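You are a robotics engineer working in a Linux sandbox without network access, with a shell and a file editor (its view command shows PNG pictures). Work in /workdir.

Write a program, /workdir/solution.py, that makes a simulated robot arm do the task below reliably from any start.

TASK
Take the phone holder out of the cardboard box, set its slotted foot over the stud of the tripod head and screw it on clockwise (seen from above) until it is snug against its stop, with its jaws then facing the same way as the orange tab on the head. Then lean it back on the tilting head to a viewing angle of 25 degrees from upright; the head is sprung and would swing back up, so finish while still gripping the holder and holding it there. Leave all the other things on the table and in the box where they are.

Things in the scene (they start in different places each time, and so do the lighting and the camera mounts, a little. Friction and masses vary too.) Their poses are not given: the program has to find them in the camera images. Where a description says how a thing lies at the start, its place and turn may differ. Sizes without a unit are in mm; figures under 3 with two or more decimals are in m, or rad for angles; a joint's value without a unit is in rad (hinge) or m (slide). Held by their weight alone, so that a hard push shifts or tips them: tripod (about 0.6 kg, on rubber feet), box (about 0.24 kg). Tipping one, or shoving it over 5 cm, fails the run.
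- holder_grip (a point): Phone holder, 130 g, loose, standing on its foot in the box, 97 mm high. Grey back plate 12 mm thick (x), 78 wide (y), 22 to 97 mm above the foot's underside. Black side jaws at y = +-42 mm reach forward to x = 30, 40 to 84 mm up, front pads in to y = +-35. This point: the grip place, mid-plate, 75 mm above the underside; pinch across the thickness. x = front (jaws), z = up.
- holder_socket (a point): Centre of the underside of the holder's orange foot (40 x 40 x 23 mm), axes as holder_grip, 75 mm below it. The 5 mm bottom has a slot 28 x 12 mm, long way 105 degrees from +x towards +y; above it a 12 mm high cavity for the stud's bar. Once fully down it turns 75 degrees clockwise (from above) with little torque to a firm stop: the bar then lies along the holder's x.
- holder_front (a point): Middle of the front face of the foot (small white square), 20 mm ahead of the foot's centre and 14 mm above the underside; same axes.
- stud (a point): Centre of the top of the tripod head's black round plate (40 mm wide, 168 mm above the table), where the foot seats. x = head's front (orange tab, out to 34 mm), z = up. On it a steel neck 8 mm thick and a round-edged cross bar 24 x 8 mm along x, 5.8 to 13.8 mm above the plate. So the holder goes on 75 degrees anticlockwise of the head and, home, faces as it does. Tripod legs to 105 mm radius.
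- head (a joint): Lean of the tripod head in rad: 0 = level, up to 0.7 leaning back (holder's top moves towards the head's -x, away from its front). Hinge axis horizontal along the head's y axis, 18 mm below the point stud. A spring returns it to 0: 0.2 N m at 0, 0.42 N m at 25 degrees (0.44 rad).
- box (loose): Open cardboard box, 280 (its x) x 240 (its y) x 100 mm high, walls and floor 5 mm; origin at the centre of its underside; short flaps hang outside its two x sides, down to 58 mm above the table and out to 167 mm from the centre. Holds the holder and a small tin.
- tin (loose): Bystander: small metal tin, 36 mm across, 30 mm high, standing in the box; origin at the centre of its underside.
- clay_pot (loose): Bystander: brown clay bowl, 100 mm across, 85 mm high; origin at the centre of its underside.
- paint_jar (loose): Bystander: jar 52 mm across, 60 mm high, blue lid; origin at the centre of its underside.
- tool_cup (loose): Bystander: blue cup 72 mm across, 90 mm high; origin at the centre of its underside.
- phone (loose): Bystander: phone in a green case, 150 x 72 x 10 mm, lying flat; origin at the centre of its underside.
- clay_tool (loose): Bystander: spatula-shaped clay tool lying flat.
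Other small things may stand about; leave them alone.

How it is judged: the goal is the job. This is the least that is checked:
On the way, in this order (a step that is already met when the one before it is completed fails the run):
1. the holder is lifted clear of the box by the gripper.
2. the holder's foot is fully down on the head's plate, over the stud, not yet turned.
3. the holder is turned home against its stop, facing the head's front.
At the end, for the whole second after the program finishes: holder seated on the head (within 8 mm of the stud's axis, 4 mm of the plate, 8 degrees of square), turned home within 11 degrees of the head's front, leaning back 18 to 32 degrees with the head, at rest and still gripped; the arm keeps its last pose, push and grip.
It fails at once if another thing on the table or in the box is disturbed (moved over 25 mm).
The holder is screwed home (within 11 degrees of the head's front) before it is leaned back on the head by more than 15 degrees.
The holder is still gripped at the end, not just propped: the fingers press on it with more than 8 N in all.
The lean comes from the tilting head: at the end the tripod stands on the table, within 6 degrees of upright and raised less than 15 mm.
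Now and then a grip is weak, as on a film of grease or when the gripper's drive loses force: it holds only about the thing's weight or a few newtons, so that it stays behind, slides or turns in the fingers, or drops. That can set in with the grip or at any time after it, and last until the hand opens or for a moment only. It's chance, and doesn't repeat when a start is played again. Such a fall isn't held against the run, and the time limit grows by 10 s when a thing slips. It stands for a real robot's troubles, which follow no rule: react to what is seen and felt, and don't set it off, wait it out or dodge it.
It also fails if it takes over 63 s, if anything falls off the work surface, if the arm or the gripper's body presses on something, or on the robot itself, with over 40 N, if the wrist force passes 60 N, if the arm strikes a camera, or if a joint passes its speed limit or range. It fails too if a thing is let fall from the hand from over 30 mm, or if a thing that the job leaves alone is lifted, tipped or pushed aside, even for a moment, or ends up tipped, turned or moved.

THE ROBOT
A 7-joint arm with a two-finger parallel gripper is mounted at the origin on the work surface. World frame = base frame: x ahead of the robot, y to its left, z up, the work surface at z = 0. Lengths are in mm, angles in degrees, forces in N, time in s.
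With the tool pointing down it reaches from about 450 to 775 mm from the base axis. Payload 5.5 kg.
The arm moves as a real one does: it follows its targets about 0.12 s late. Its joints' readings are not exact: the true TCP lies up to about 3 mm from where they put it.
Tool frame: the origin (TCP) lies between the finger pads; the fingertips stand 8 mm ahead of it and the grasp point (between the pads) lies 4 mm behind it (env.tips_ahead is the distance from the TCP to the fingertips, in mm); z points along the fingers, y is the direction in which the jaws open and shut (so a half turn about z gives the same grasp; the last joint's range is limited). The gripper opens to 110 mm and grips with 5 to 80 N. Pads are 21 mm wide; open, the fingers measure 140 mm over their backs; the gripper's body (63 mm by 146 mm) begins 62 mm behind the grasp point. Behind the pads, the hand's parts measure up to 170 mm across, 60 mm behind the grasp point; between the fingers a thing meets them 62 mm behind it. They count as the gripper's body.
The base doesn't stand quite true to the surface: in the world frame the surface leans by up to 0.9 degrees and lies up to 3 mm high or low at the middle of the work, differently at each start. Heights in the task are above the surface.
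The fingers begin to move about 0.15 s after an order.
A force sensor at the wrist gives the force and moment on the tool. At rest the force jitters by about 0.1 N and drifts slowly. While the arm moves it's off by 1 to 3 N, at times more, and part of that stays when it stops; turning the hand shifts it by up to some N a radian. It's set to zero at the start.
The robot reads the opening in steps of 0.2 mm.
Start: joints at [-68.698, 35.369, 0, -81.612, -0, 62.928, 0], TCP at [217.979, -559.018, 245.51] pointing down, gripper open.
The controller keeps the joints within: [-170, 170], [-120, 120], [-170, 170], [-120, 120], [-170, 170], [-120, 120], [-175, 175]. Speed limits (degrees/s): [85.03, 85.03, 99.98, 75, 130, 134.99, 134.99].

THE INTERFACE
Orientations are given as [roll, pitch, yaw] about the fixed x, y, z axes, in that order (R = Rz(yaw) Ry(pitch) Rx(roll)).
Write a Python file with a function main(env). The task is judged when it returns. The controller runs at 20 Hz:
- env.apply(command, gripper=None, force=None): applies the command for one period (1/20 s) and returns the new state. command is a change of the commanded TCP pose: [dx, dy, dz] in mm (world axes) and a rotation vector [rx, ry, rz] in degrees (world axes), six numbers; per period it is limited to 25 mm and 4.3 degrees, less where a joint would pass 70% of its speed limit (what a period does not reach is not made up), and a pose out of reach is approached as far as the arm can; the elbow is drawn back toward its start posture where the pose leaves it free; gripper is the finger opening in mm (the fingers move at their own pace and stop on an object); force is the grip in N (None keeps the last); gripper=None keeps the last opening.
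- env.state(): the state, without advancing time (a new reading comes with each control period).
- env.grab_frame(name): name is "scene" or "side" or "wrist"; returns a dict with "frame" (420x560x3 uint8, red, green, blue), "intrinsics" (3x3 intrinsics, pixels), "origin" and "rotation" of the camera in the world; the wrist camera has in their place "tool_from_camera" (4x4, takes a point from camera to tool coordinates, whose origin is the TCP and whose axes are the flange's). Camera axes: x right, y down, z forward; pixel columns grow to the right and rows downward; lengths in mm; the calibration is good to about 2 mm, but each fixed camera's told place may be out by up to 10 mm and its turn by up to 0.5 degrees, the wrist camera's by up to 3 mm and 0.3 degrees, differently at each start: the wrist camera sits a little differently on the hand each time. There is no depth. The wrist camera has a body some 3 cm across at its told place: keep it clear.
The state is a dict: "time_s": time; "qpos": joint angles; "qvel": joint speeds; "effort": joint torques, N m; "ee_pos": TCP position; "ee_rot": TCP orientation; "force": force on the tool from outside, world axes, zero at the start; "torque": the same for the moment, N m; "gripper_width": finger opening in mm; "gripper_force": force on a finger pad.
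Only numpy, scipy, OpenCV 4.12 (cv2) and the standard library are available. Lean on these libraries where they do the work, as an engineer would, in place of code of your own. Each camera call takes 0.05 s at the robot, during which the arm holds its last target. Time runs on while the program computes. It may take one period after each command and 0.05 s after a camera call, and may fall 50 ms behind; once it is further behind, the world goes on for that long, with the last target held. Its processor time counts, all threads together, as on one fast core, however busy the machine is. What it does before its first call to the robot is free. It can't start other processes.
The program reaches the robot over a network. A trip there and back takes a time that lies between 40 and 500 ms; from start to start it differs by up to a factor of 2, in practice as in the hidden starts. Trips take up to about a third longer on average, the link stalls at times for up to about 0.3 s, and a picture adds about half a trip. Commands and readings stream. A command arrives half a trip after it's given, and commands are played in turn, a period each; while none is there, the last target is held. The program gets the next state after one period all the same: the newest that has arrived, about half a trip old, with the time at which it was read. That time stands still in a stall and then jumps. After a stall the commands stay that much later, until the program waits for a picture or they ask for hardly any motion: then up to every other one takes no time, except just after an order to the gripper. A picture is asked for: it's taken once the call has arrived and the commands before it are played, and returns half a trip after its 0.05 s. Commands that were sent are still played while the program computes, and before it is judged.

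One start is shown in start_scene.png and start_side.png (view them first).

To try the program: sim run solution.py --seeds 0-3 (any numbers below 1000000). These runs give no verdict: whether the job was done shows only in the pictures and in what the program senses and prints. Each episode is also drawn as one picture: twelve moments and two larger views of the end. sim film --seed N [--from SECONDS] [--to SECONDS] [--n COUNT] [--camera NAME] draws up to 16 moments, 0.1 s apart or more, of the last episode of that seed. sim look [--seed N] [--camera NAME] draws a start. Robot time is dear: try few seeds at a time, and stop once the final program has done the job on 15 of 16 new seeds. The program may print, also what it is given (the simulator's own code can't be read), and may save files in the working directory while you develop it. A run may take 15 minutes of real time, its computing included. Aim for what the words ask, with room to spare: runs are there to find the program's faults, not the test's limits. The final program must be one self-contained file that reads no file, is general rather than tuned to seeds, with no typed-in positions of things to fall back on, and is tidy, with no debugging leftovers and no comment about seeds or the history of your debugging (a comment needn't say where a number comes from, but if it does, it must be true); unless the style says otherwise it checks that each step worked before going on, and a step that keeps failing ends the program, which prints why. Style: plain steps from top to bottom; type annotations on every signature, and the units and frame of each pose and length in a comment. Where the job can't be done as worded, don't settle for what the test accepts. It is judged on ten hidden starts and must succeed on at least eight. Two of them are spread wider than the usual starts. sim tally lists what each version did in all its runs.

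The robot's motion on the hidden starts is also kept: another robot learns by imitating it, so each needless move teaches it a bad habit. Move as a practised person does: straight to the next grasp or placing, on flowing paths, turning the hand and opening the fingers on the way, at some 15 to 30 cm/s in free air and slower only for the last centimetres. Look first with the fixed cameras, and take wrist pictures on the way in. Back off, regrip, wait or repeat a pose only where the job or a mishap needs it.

View /workdir/start_scene.png

View /workdir/start_side.png

```bash
cd /workdir; ls -la; sim --help; sim run --help; sim look --help; sim film --help; nproc; python3 -c "import cv2,scipy,sys;print(cv2.__version__,scipy.__version__,sys.version)"
```

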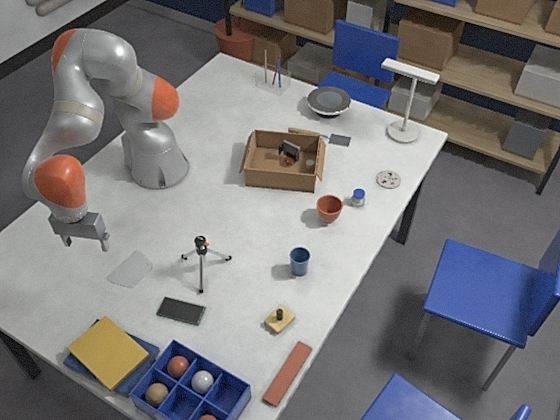

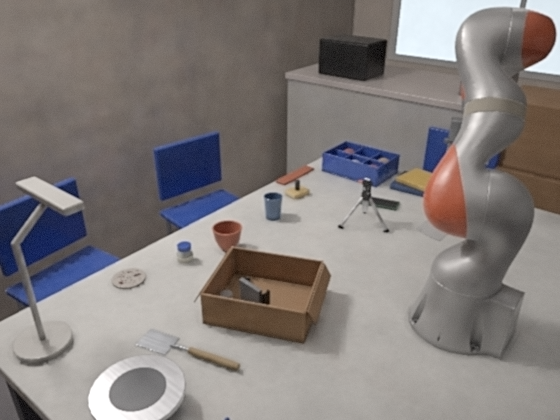

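```text
total 688
drwxr-xr-x  3 agent agent   4096 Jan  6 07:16 .
drwxr-xr-x 23 root  root    4096 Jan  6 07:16 ..
drwxr-xr-x  2 agent agent   4096 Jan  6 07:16 pics
-rw-r--r--  1 agent agent 381230 Jan  1  1970 start_scene.png
-rw-r--r--  1 agent agent 306975 Jan  1  1970 start_side.png
usage: sim [-h] {run,look,film,tally} ...

positional arguments:
  {run,look,film,tally}

options:
  -h, --help            show this help message and exit
usage: sim run [-h] [--seeds SEEDS] [--film] program

positional arguments:
  program

options:
  -h, --help     show this help message and exit
  --seeds SEEDS
  --film
usage: sim look [-h] [--seed SEED] [--camera CAMERA]

options:
  -h, --help       show this help message and exit
  --seed SEED
  --camera CAMERA
usage: sim film [-h] [--seed SEED] [--from START] [--to STOP] [--n N]
                [--camera CAMERA]

options:
  -h, --help       show this help message and exit
  --seed SEED
  --from START
  --to STOP
  --n N
  --camera CAMERA
4
4.12.0 1.16.1 3.13.15 (main, Aug  5 2026, 12:25:43) [GCC 15.3.0]
```

```bash
cd /workdir; for s in 1 2; do sim look --seed $s; done; sim look --seed 1 --camera wrist; ls -la pics; sim tally
```

```text
picture: /workdir/pics/look_1.png
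picture: /workdir/pics/look_2.png
picture: /workdir/pics/look_3.png
total 1020
drwxr-xr-x 2 agent agent   4096 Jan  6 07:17 .
drwxr-xr-x 3 agent agent   4096 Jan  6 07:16 ..
-rw-r--r-- 1 agent agent 383108 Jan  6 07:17 look_1.png
-rw-r--r-- 1 agent agent 385601 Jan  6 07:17 look_2.png
-rw-r--r-- 1 agent agent 258838 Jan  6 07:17 look_3.png
no runs yet
```

View /workdir/pics/look_1.png

View /workdir/pics/look_2.png

View /workdir/pics/look_3.png

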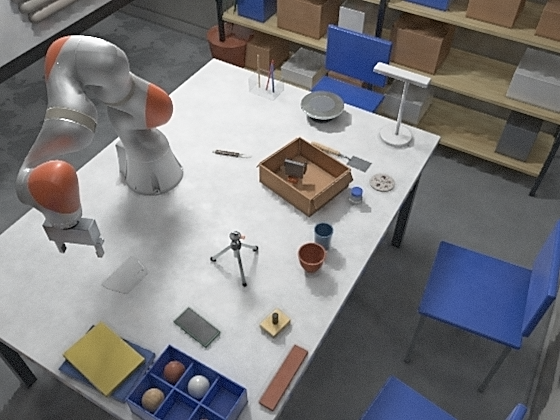

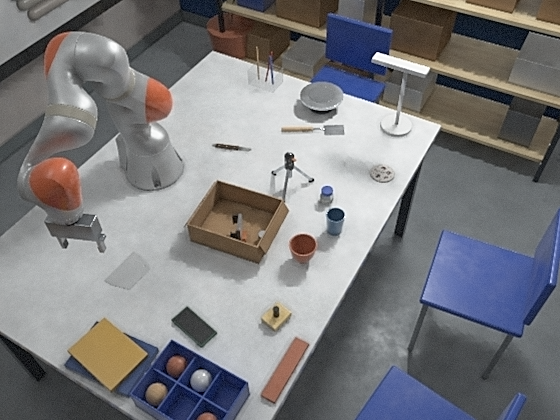

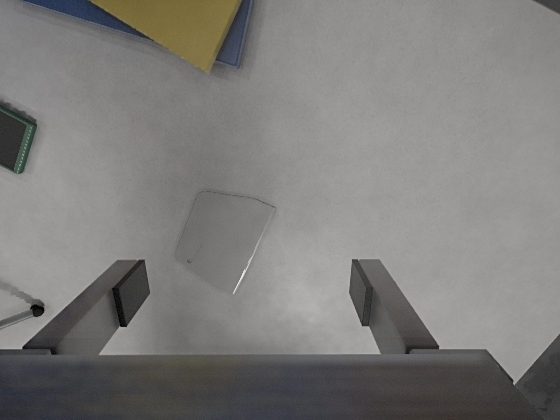

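```bash
mkdir -p /workdir/dev/d0; cd /workdir; cat > dev/grab.py <<'E'
import numpy as np, pickle, time, os
def main(env):
    out={}
    print([a for a in dir(env) if not a.startswith('_')], env.tips_ahead)
    s=env.state(); print(s)
    for n in ['scene','side','wrist']:
        out[n]=env.grab_frame(n); print(n,{k:np.round(v,3).tolist() for k,v in out[n].items() if k!='frame'}, env.state()['time_s'])
    out['state']=s
    ts=[]
    for i in range(20):
        s=env.apply([0,0,0,0,0,0]); ts.append(round(s['time_s'],3))
    print(ts)
    k=0
    while os.path.exists(f'/workdir/dev/d0/{k}.pkl'): k+=1
    pickle.dump(out,open(f'/workdir/dev/d0/{k}.pkl','wb')); print('saved',k)
E
time sim run dev/grab.py --seeds 0-3; ls dev/d0 pics
```

```text
seed 0: ran (3.14 s)
  peaks (forces smoothed over 0.04 s; joint_speed as a share of its limit): {'wrist_N': 0.03, 'joint_speed': 0.0}
  printed:
    ['Unreachable', 'apply', 'grab_frame', 'state', 'tips_ahead'] 8.0
    {'time_s': 0.0, 'qpos': array([-6.86979302e+01,  3.53685304e+01,  5.61379513e-04, -8.16119739e+01,
            2.62575788e-06,  6.29272284e+01,  5.60182133e-04]), 'qvel': array([-0.0451105 , -0.02021885, -0.03042845,  0.00885519,  0.01375551,
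            0.05426157,  0.02025258]), 'effort': array([-1.71915816e-01, -5.99602847e+01, -5.71433671e-01,  2.47991900e+01,
           -6.50744338e-01, -1.18816457e-02,  2.32928393e-02]), 'ee_pos': array([ 217.98257347, -559.02170256,  245.51269304]), 'ee_rot': array([1.79999672e+02, 9.22674033e-02, 1.11301966e+02]), 'force': array([0., 0., 0.]), 'torque': array([-0.00292537, -0.00189223, -0.00440021]), 'gripper_force': 0.0, 'gripper_width': 110.594}
    scene {'intrinsics': [[541.049, 0.0, 279.85], [0.0, 541.049, 208.127], [0.0, 0.0, 1.0]], 'origin': [1267.42, -1141.355, 1612.79], 'rotation': [-138.18, -0.221, 30.389]} 0.175
    side {'intrinsics': [[491.539, 0.0, 274.964], [0.0, 491.539, 208.74], [0.0, 0.0, 1.0]], 'origin': [-262.072, 1086.596, 891.555], 'rotation': [-119.156, -0.672, -140.952]} 0.4417
    wrist {'intrinsics': [[289.044, 0.0, 278.49], [0.0, 289.044, 209.69], [0.0, 0.0, 1.0]], 'tool_from_camera': [[-0.001, 0.947, 0.323, -84.064], [-1.0, -0.001, 0.001, -13.655], [0.001, -0.323, 0.947, -130.228], [0.0, 0.0, 0.0, 1.0]]} 0.6833
    [0.717, 0.783, 0.825, 0.875, 0.925, 0.983, 1.042, 1.083, 1.133, 1.192, 1.233, 1.292, 1.325, 1.375, 1.433, 1.483, 1.533, 1.567, 1.625, 1.683]
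    saved 2
seed 1: ran (3.02 s)
  peaks (forces smoothed over 0.04 s; joint_speed as a share of its limit): {'wrist_N': 0.04, 'joint_speed': 0.0}
  printed:
    ['Unreachable', 'apply', 'grab_frame', 'state', 'tips_ahead'] 8.0
    {'time_s': 0.0, 'qpos': array([-6.86975876e+01,  3.53688570e+01,  6.59935182e-05, -8.16123255e+01,
            9.05595344e-05,  6.29281812e+01, -1.47976684e-04]), 'qvel': array([-0.01961949,  0.01961631,  0.03517362,  0.02166196,  0.05640272,
            0.00414813,  0.01177042]), 'effort': array([ 7.12803346e-01, -6.00676877e+01, -1.30393001e-01,  2.47636095e+01,
           -5.82093980e-01,  1.13476874e-02,  2.30106870e-02]), 'ee_pos': array([ 217.9788713 , -559.01451804,  245.50707473]), 'ee_rot': array([1.79999881e+02, 9.06362830e-02, 1.11302573e+02]), 'force': array([0., 0., 0.]), 'torque': array([ 0.00434218, -0.0099347 ,  0.00293928]), 'gripper_force': 0.0, 'gripper_width': 110.594}
    scene {'intrinsics': [[541.049, 0.0, 279.85], [0.0, 541.049, 208.127], [0.0, 0.0, 1.0]], 'origin': [1291.489, -1149.058, 1571.558], 'rotation': [-137.284, 0.275, 30.314]} 0.15
    side {'intrinsics': [[491.539, 0.0, 274.964], [0.0, 491.539, 208.74], [0.0, 0.0, 1.0]], 'origin': [-251.795, 1108.992, 905.234], 'rotation': [-119.296, 0.418, -142.32]} 0.3583
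    wrist {'intrinsics': [[289.044, 0.0, 278.49], [0.0, 289.044, 209.69], [0.0, 0.0, 1.0]], 'tool_from_camera': [[-0.001, 0.947, 0.323, -84.064], [-1.0, -0.001, 0.001, -13.657], [0.001, -0.323, 0.947, -130.23], [0.0, 0.0, 0.0, 1.0]]} 0.5917
    [0.642, 0.692, 0.733, 0.792, 0.842, 0.892, 0.933, 0.992, 1.05, 1.075, 1.117, 1.2, 1.242, 1.292, 1.342, 1.392, 1.442, 1.467, 1.542, 1.592]
    saved 1
seed 2: ran (3.18 s)
  peaks (forces smoothed over 0.04 s; joint_speed as a share of its limit): {'wrist_N': 0.03, 'joint_speed': 0.0}
  printed:
    ['Unreachable', 'apply', 'grab_frame', 'state', 'tips_ahead'] 8.0
    {'time_s': 0.0, 'qpos': array([-6.86971014e+01,  3.53688657e+01,  2.97356789e-04, -8.16120062e+01,
           -2.91765500e-04,  6.29284618e+01,  9.01334560e-05]), 'qvel': array([ 0.03059414,  0.02282012,  0.01966934, -0.03176734,  0.02909167,
           -0.02276205,  0.00299264]), 'effort': array([-3.83220612e-01, -5.99265117e+01, -6.98492210e-01,  2.48127271e+01,
           -6.54351414e-01, -1.34120926e-02, -4.07878267e-03]), 'ee_pos': array([ 217.98460915, -559.01354748,  245.50897101]), 'ee_rot': array([-1.79999912e+02,  9.06663630e-02,  1.11303184e+02]), 'force': array([0., 0., 0.]), 'torque': array([ 0.00109356,  0.00570518, -0.00310726]), 'gripper_force': 0.0, 'gripper_width': 110.594}
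    scene {'intrinsics': [[541.049, 0.0, 279.85], [0.0, 541.049, 208.127], [0.0, 0.0, 1.0]], 'origin': [1280.202, -1133.689, 1590.105], 'rotation': [-138.337, 0.536, 29.946]} 0.2417
    side {'intrinsics': [[491.539, 0.0, 274.964], [0.0, 491.539, 208.74], [0.0, 0.0, 1.0]], 'origin': [-267.25, 1104.19, 927.069], 'rotation': [-119.41, 0.379, -141.402]} 0.4917
    wrist {'intrinsics': [[289.044, 0.0, 278.49], [0.0, 289.044, 209.69], [0.0, 0.0, 1.0]], 'tool_from_camera': [[-0.001, 0.947, 0.323, -84.063], [-1.0, -0.001, 0.001, -13.657], [0.001, -0.323, 0.947, -130.232], [0.0, 0.0, 0.0, 1.0]]} 0.7417
    [0.775, 0.833, 0.883, 0.917, 0.983, 1.042, 1.092, 1.142, 1.192, 1.242, 1.292, 1.342, 1.375, 1.442, 1.475, 1.533, 1.592, 1.642, 1.683, 1.742]
    saved 0
seed 3: ran (3.09 s)
  peaks (forces smoothed over 0.04 s; joint_speed as a share of its limit): {'wrist_N': 0.03, 'joint_speed': 0.0}
  printed:
    ['Unreachable', 'apply', 'grab_frame', 'state', 'tips_ahead'] 8.0
    {'time_s': 0.0, 'qpos': array([-6.86974303e+01,  3.53688113e+01, -5.91535665e-05, -8.16120466e+01,
            5.81376141e-04,  6.29279820e+01,  2.00842207e-04]), 'qvel': array([-0.00045918,  0.00626604, -0.01279223, -0.02083296,  0.00403609,
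            0.00188226, -0.01357014]), 'effort': array([-9.12652522e-01, -6.02553947e+01, -9.63433904e-01,  2.46251797e+01,
           -6.79539156e-01,  3.56846725e-02,  2.83463694e-02]), 'ee_pos': array([ 217.98242231, -559.01664663,  245.50929209]), 'ee_rot': array([1.79999516e+02, 9.11600500e-02, 1.11302056e+02]), 'force': array([0., 0., 0.]), 'torque': array([-0.00288991, -0.00401749, -0.00614344]), 'gripper_force': 0.0, 'gripper_width': 110.594}
    scene {'intrinsics': [[541.049, 0.0, 279.85], [0.0, 541.049, 208.127], [0.0, 0.0, 1.0]], 'origin': [1261.646, -1139.937, 1605.787], 'rotation': [-139.194, -0.65, 30.721]} 0.175
    side {'intrinsics': [[491.539, 0.0, 274.964], [0.0, 491.539, 208.74], [0.0, 0.0, 1.0]], 'origin': [-295.898, 1117.904, 871.258], 'rotation': [-116.836, 0.111, -141.768]} 0.3917
    wrist {'intrinsics': [[289.044, 0.0, 278.49], [0.0, 289.044, 209.69], [0.0, 0.0, 1.0]], 'tool_from_camera': [[-0.001, 0.947, 0.323, -84.063], [-1.0, -0.001, 0.001, -13.655], [0.001, -0.323, 0.947, -130.23], [0.0, 0.0, 0.0, 1.0]]} 0.65
    [0.692, 0.758, 0.8, 0.842, 0.9, 0.958, 1.0, 1.05, 1.092, 1.133, 1.2, 1.242, 1.308, 1.35, 1.4, 1.442, 1.492, 1.542, 1.608, 1.65]
    saved 3
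seed 0 drawn, picture: /workdir/pics/film_4_0.png
seed 1 drawn, picture: /workdir/pics/film_4_1.png
seed 2 drawn, picture: /workdir/pics/film_4_2.png
seed 3 drawn, picture: /workdir/pics/film_4_3.png
4 run
dev/d0:
0.pkl
1.pkl
2.pkl
3.pkl

pics:
film_4_0.png
film_4_1.png
film_4_2.png
film_4_3.png
look_1.png
look_2.png
look_3.png

real	0m7.081s
user	0m0.020s
sys	0m0.012s
```

```bash
cd /workdir; mkdir -p dev/looks; for s in $(seq 4 19); do for c in scene side; do p=$(sim look --seed $s --camera $c | awk '{print $2}'); mv $p dev/looks/${c}_$s.png; done; done
python3 - <<'E'
import cv2,numpy as np
ims=[cv2.imread(f'/workdir/dev/looks/scene_{s}.png')[90:340,140:440] for s in range(4,20)]
m=np.vstack([np.hstack(ims[i*4:i*4+4]) for i in range(4)]); cv2.imwrite('dev/m1.png',cv2.resize(m,None,fx=1.5,fy=1.5,interpolation=cv2.INTER_CUBIC))
ims=[cv2.imread(f'/workdir/dev/looks/side_{s}.png')[140:390,130:460] for s in range(4,20)]
m=np.vstack([np.hstack(ims[i*4:i*4+4]) for i in range(4)]); cv2.imwrite('dev/m2.png',cv2.resize(m,None,fx=1.4,fy=1.4,interpolation=cv2.INTER_CUBIC))
E
```

View /workdir/dev/m1.png

View /workdir/dev/m2.png

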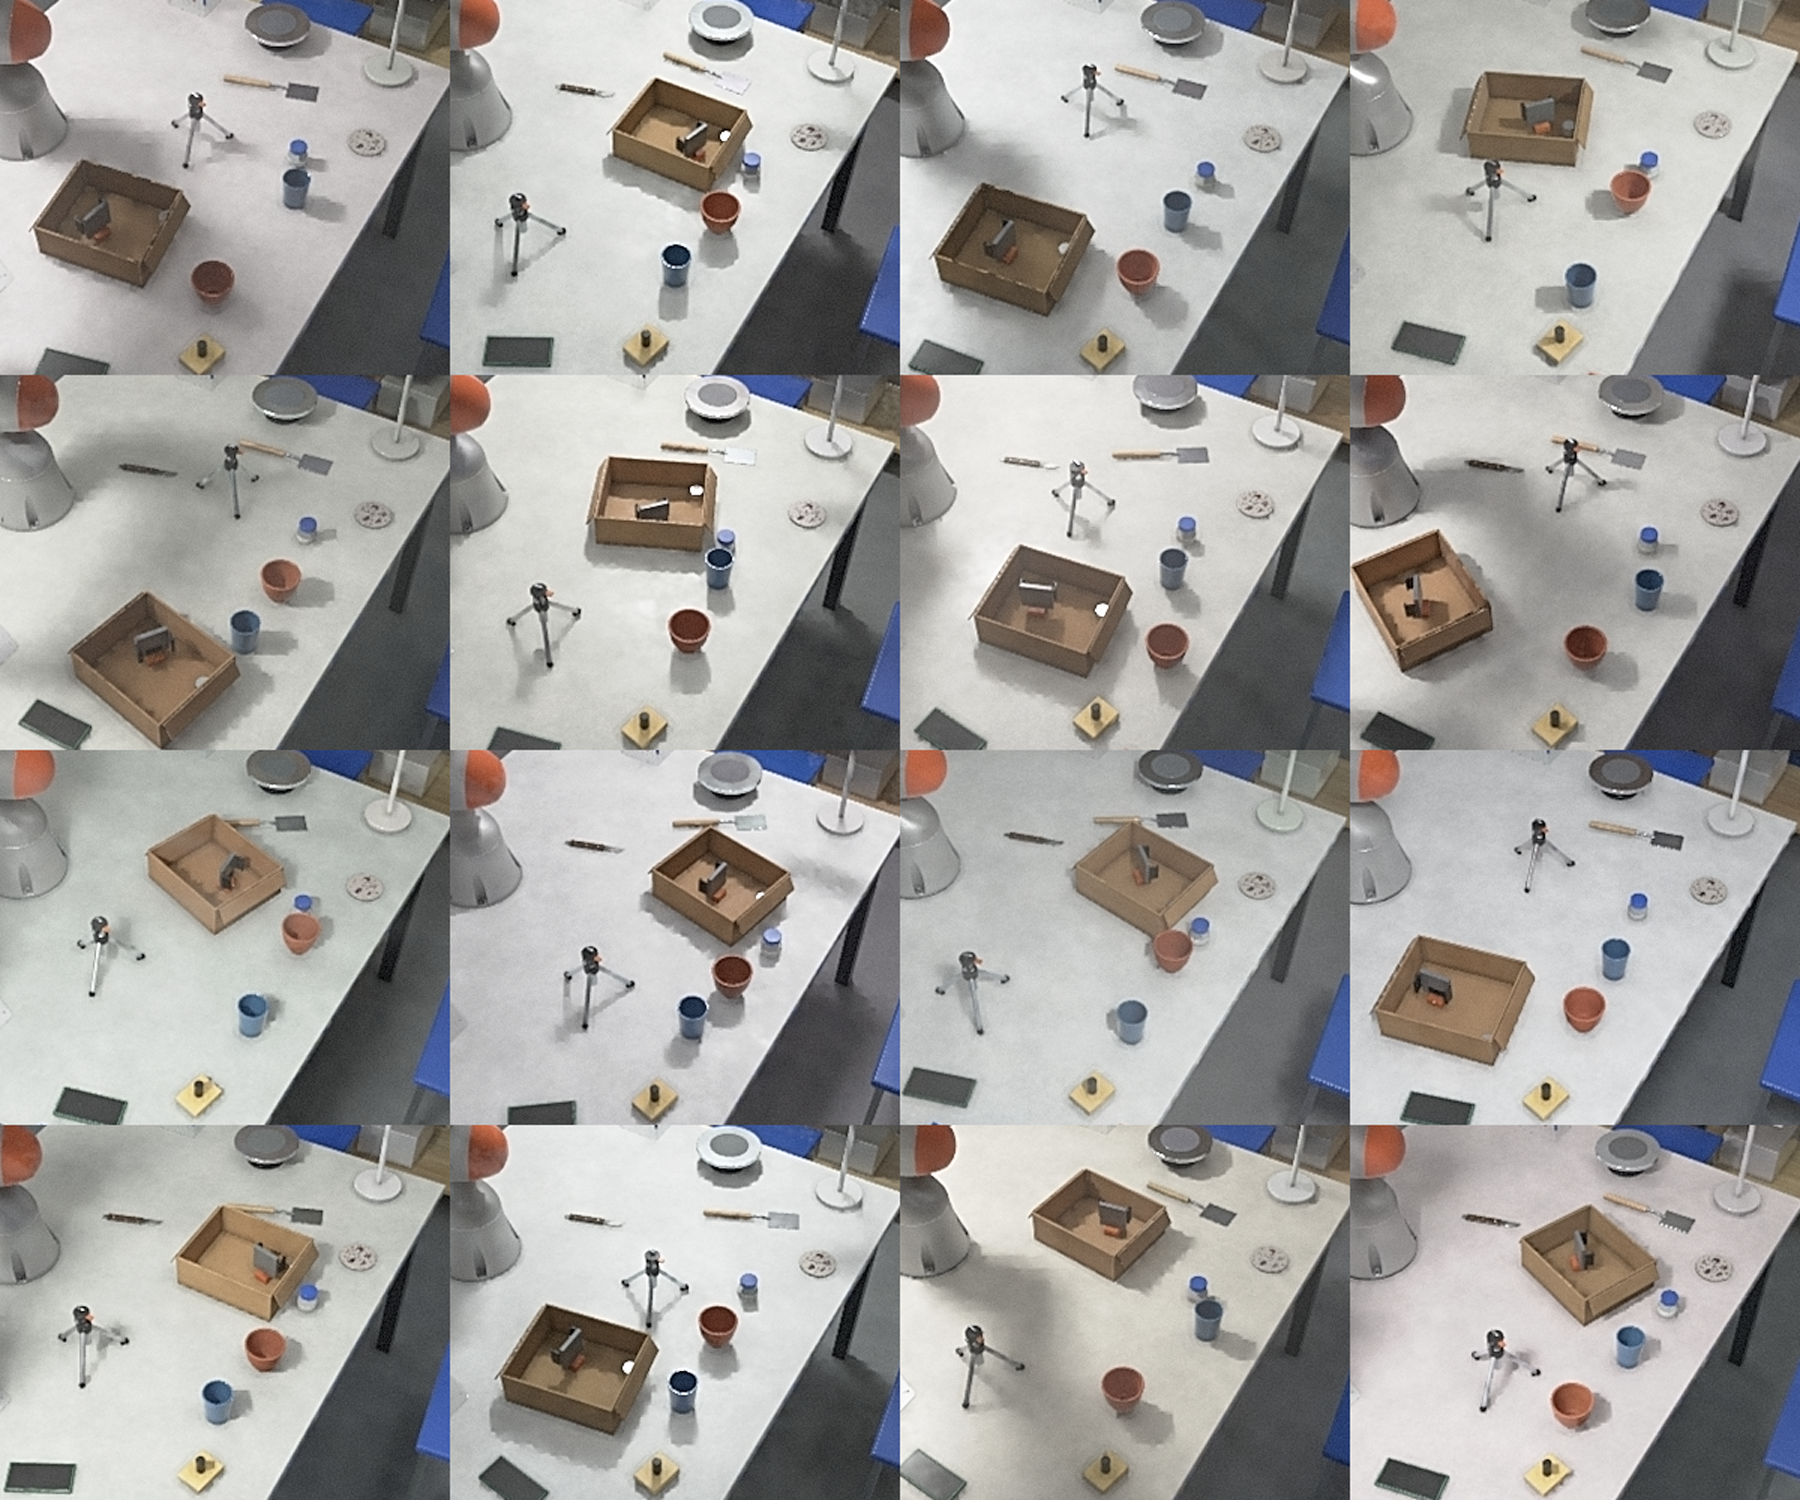

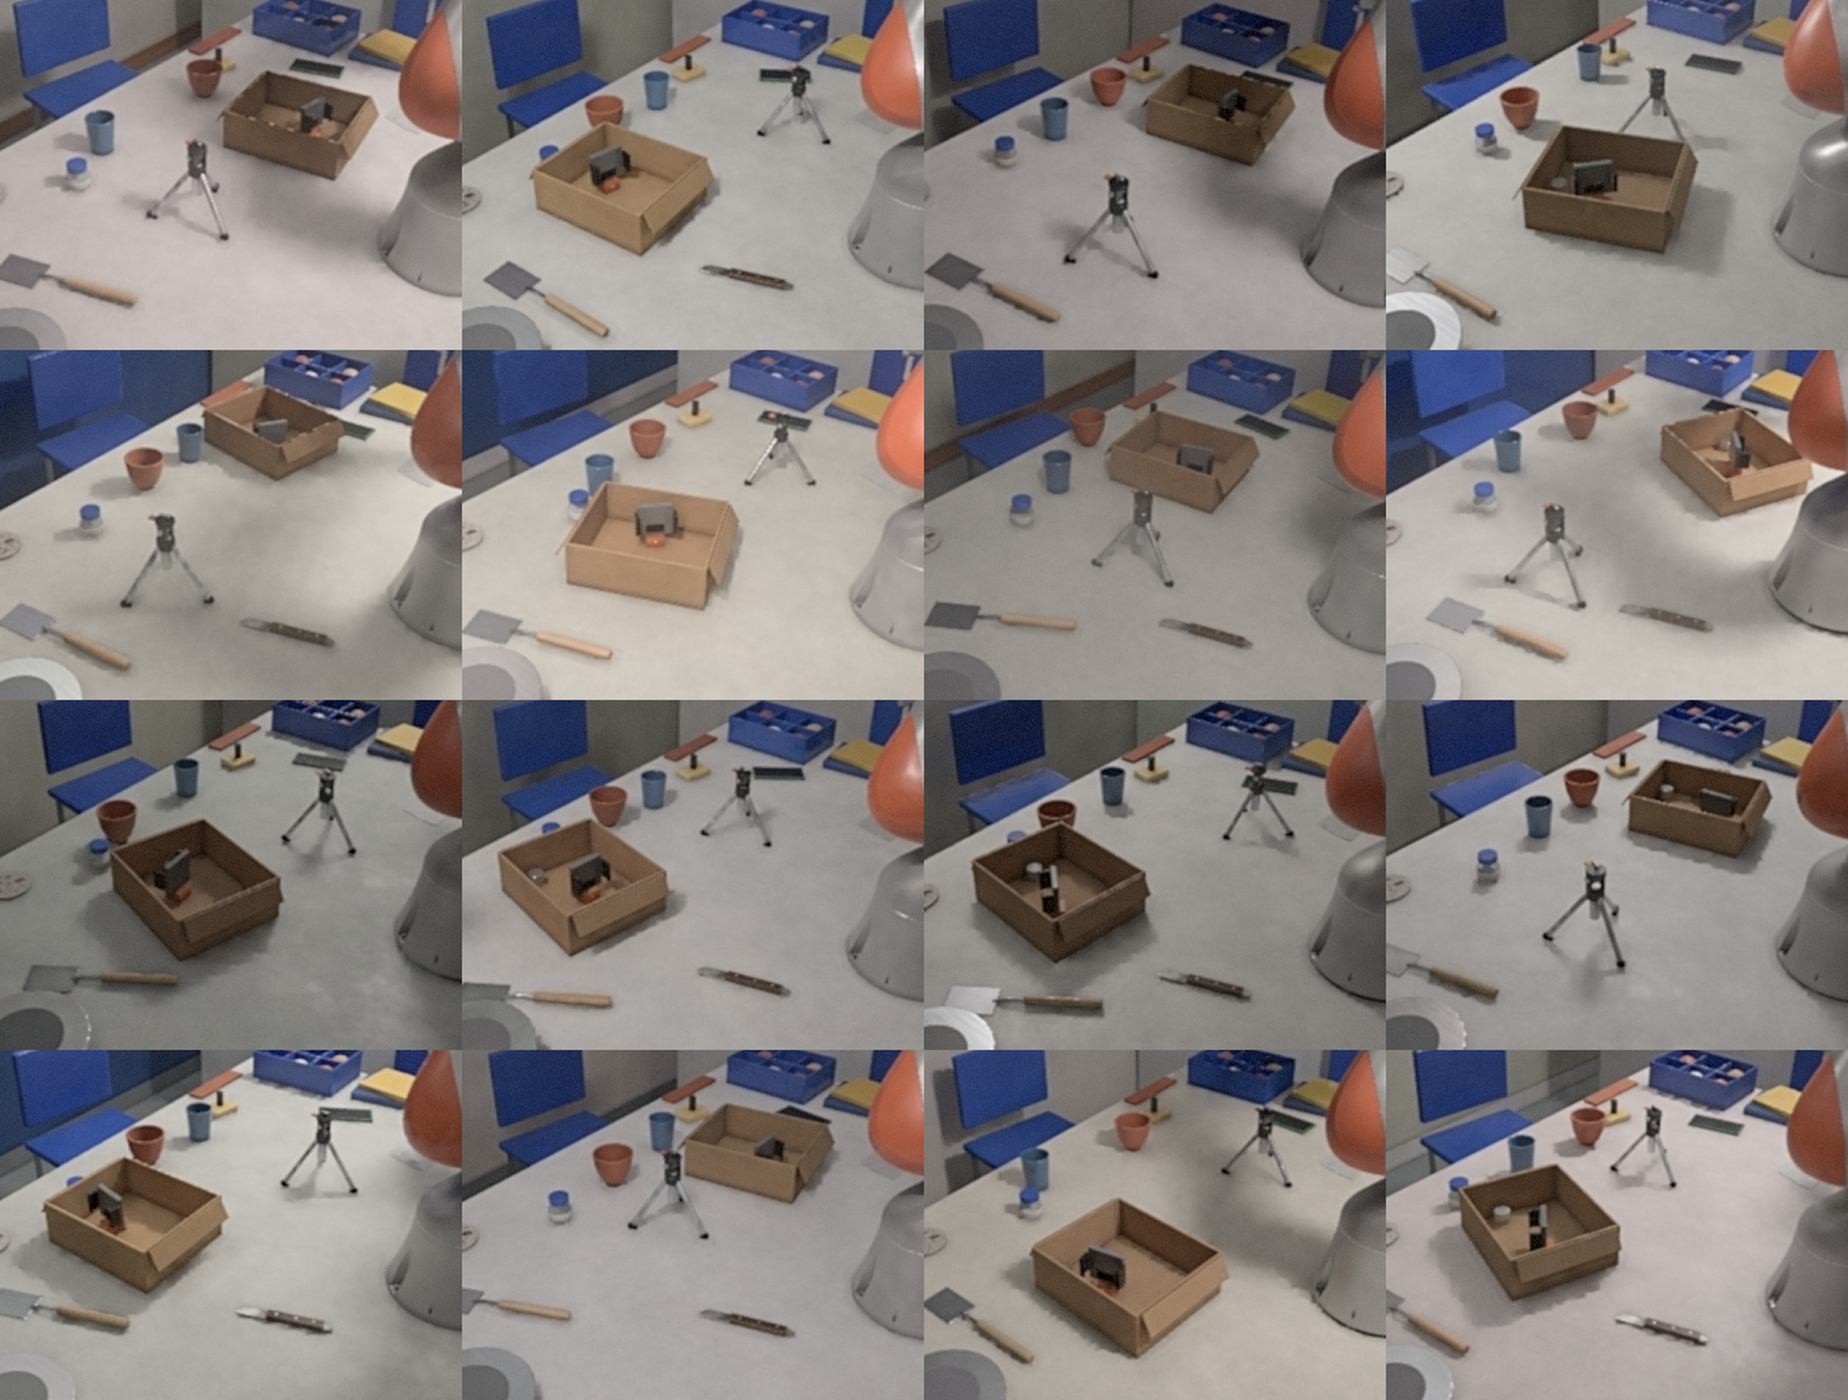

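```bash
cd /workdir; cat > dev/t1.py <<'E'
import pickle,numpy as np,cv2
from scipy.spatial.transform import Rotation as Ro
d=pickle.load(open('dev/d0/2.pkl','rb'))
def bp(c,uv,z):
    R=Ro.from_euler('xyz',c['rotation'],degrees=True).as_matrix(); r=R@np.linalg.inv(c['intrinsics'])@[*uv,1]; o=np.array(c['origin']); return o+r*(z-o[2])/r[2]
print(bp(d['scene'],(201,241),168),bp(d['side'],(367,182),168))
print(bp(d['scene'],(289,148),75),bp(d['side'],(250,288),75))
for uv in [(183,257),(229,258),(201,291)]: print(bp(d['scene'],uv,8))
for uv in [(402,133),(410,70),(328,100),(272,85),(220,54),(447,133),(250,410)]: print(uv,bp(d['scene'],uv,0))
a=[d['scene']['frame'][215:305,160:250],d['scene']['frame'][110:200,240:330],d['side']['frame'][160:250,320:410],d['side']['frame'][245:335,210:300]]
cv2.imwrite('dev/m1.png',cv2.resize(np.hstack(a)[...,::-1],None,fx=5,fy=5,interpolation=cv2.INTER_CUBIC))
E
python3 dev/t1.py
```

View /workdir/dev/m1.png

```text
[ 463.56256476 -288.91763393  168.        ] [ 428.37293929 -269.68424282  168.        ]
[437.02382412 362.9999473   75.        ] [432.13543757 320.32215697  75.        ]
[ 361.71932844 -289.0947825     8.        ]
[ 509.95546536 -206.88836579    8.        ]
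[ 505.7513912  -375.53064521    8.        ]
(402, 133) [790.51867482 788.50617399   0.        ]
(410, 70) [ 637.75710678 1280.5730298     0.        ]
(328, 100) [387.14291361 835.90200424   0.        ]
(272, 85) [ 89.16111215 802.21334431   0.        ]
(220, 54) [-294.70961823  900.10979006    0.        ]
(447, 133) [967.8969     893.61685097   0.        ]
(250, 410) [ 876.61343729 -639.54394605    0.        ]
```

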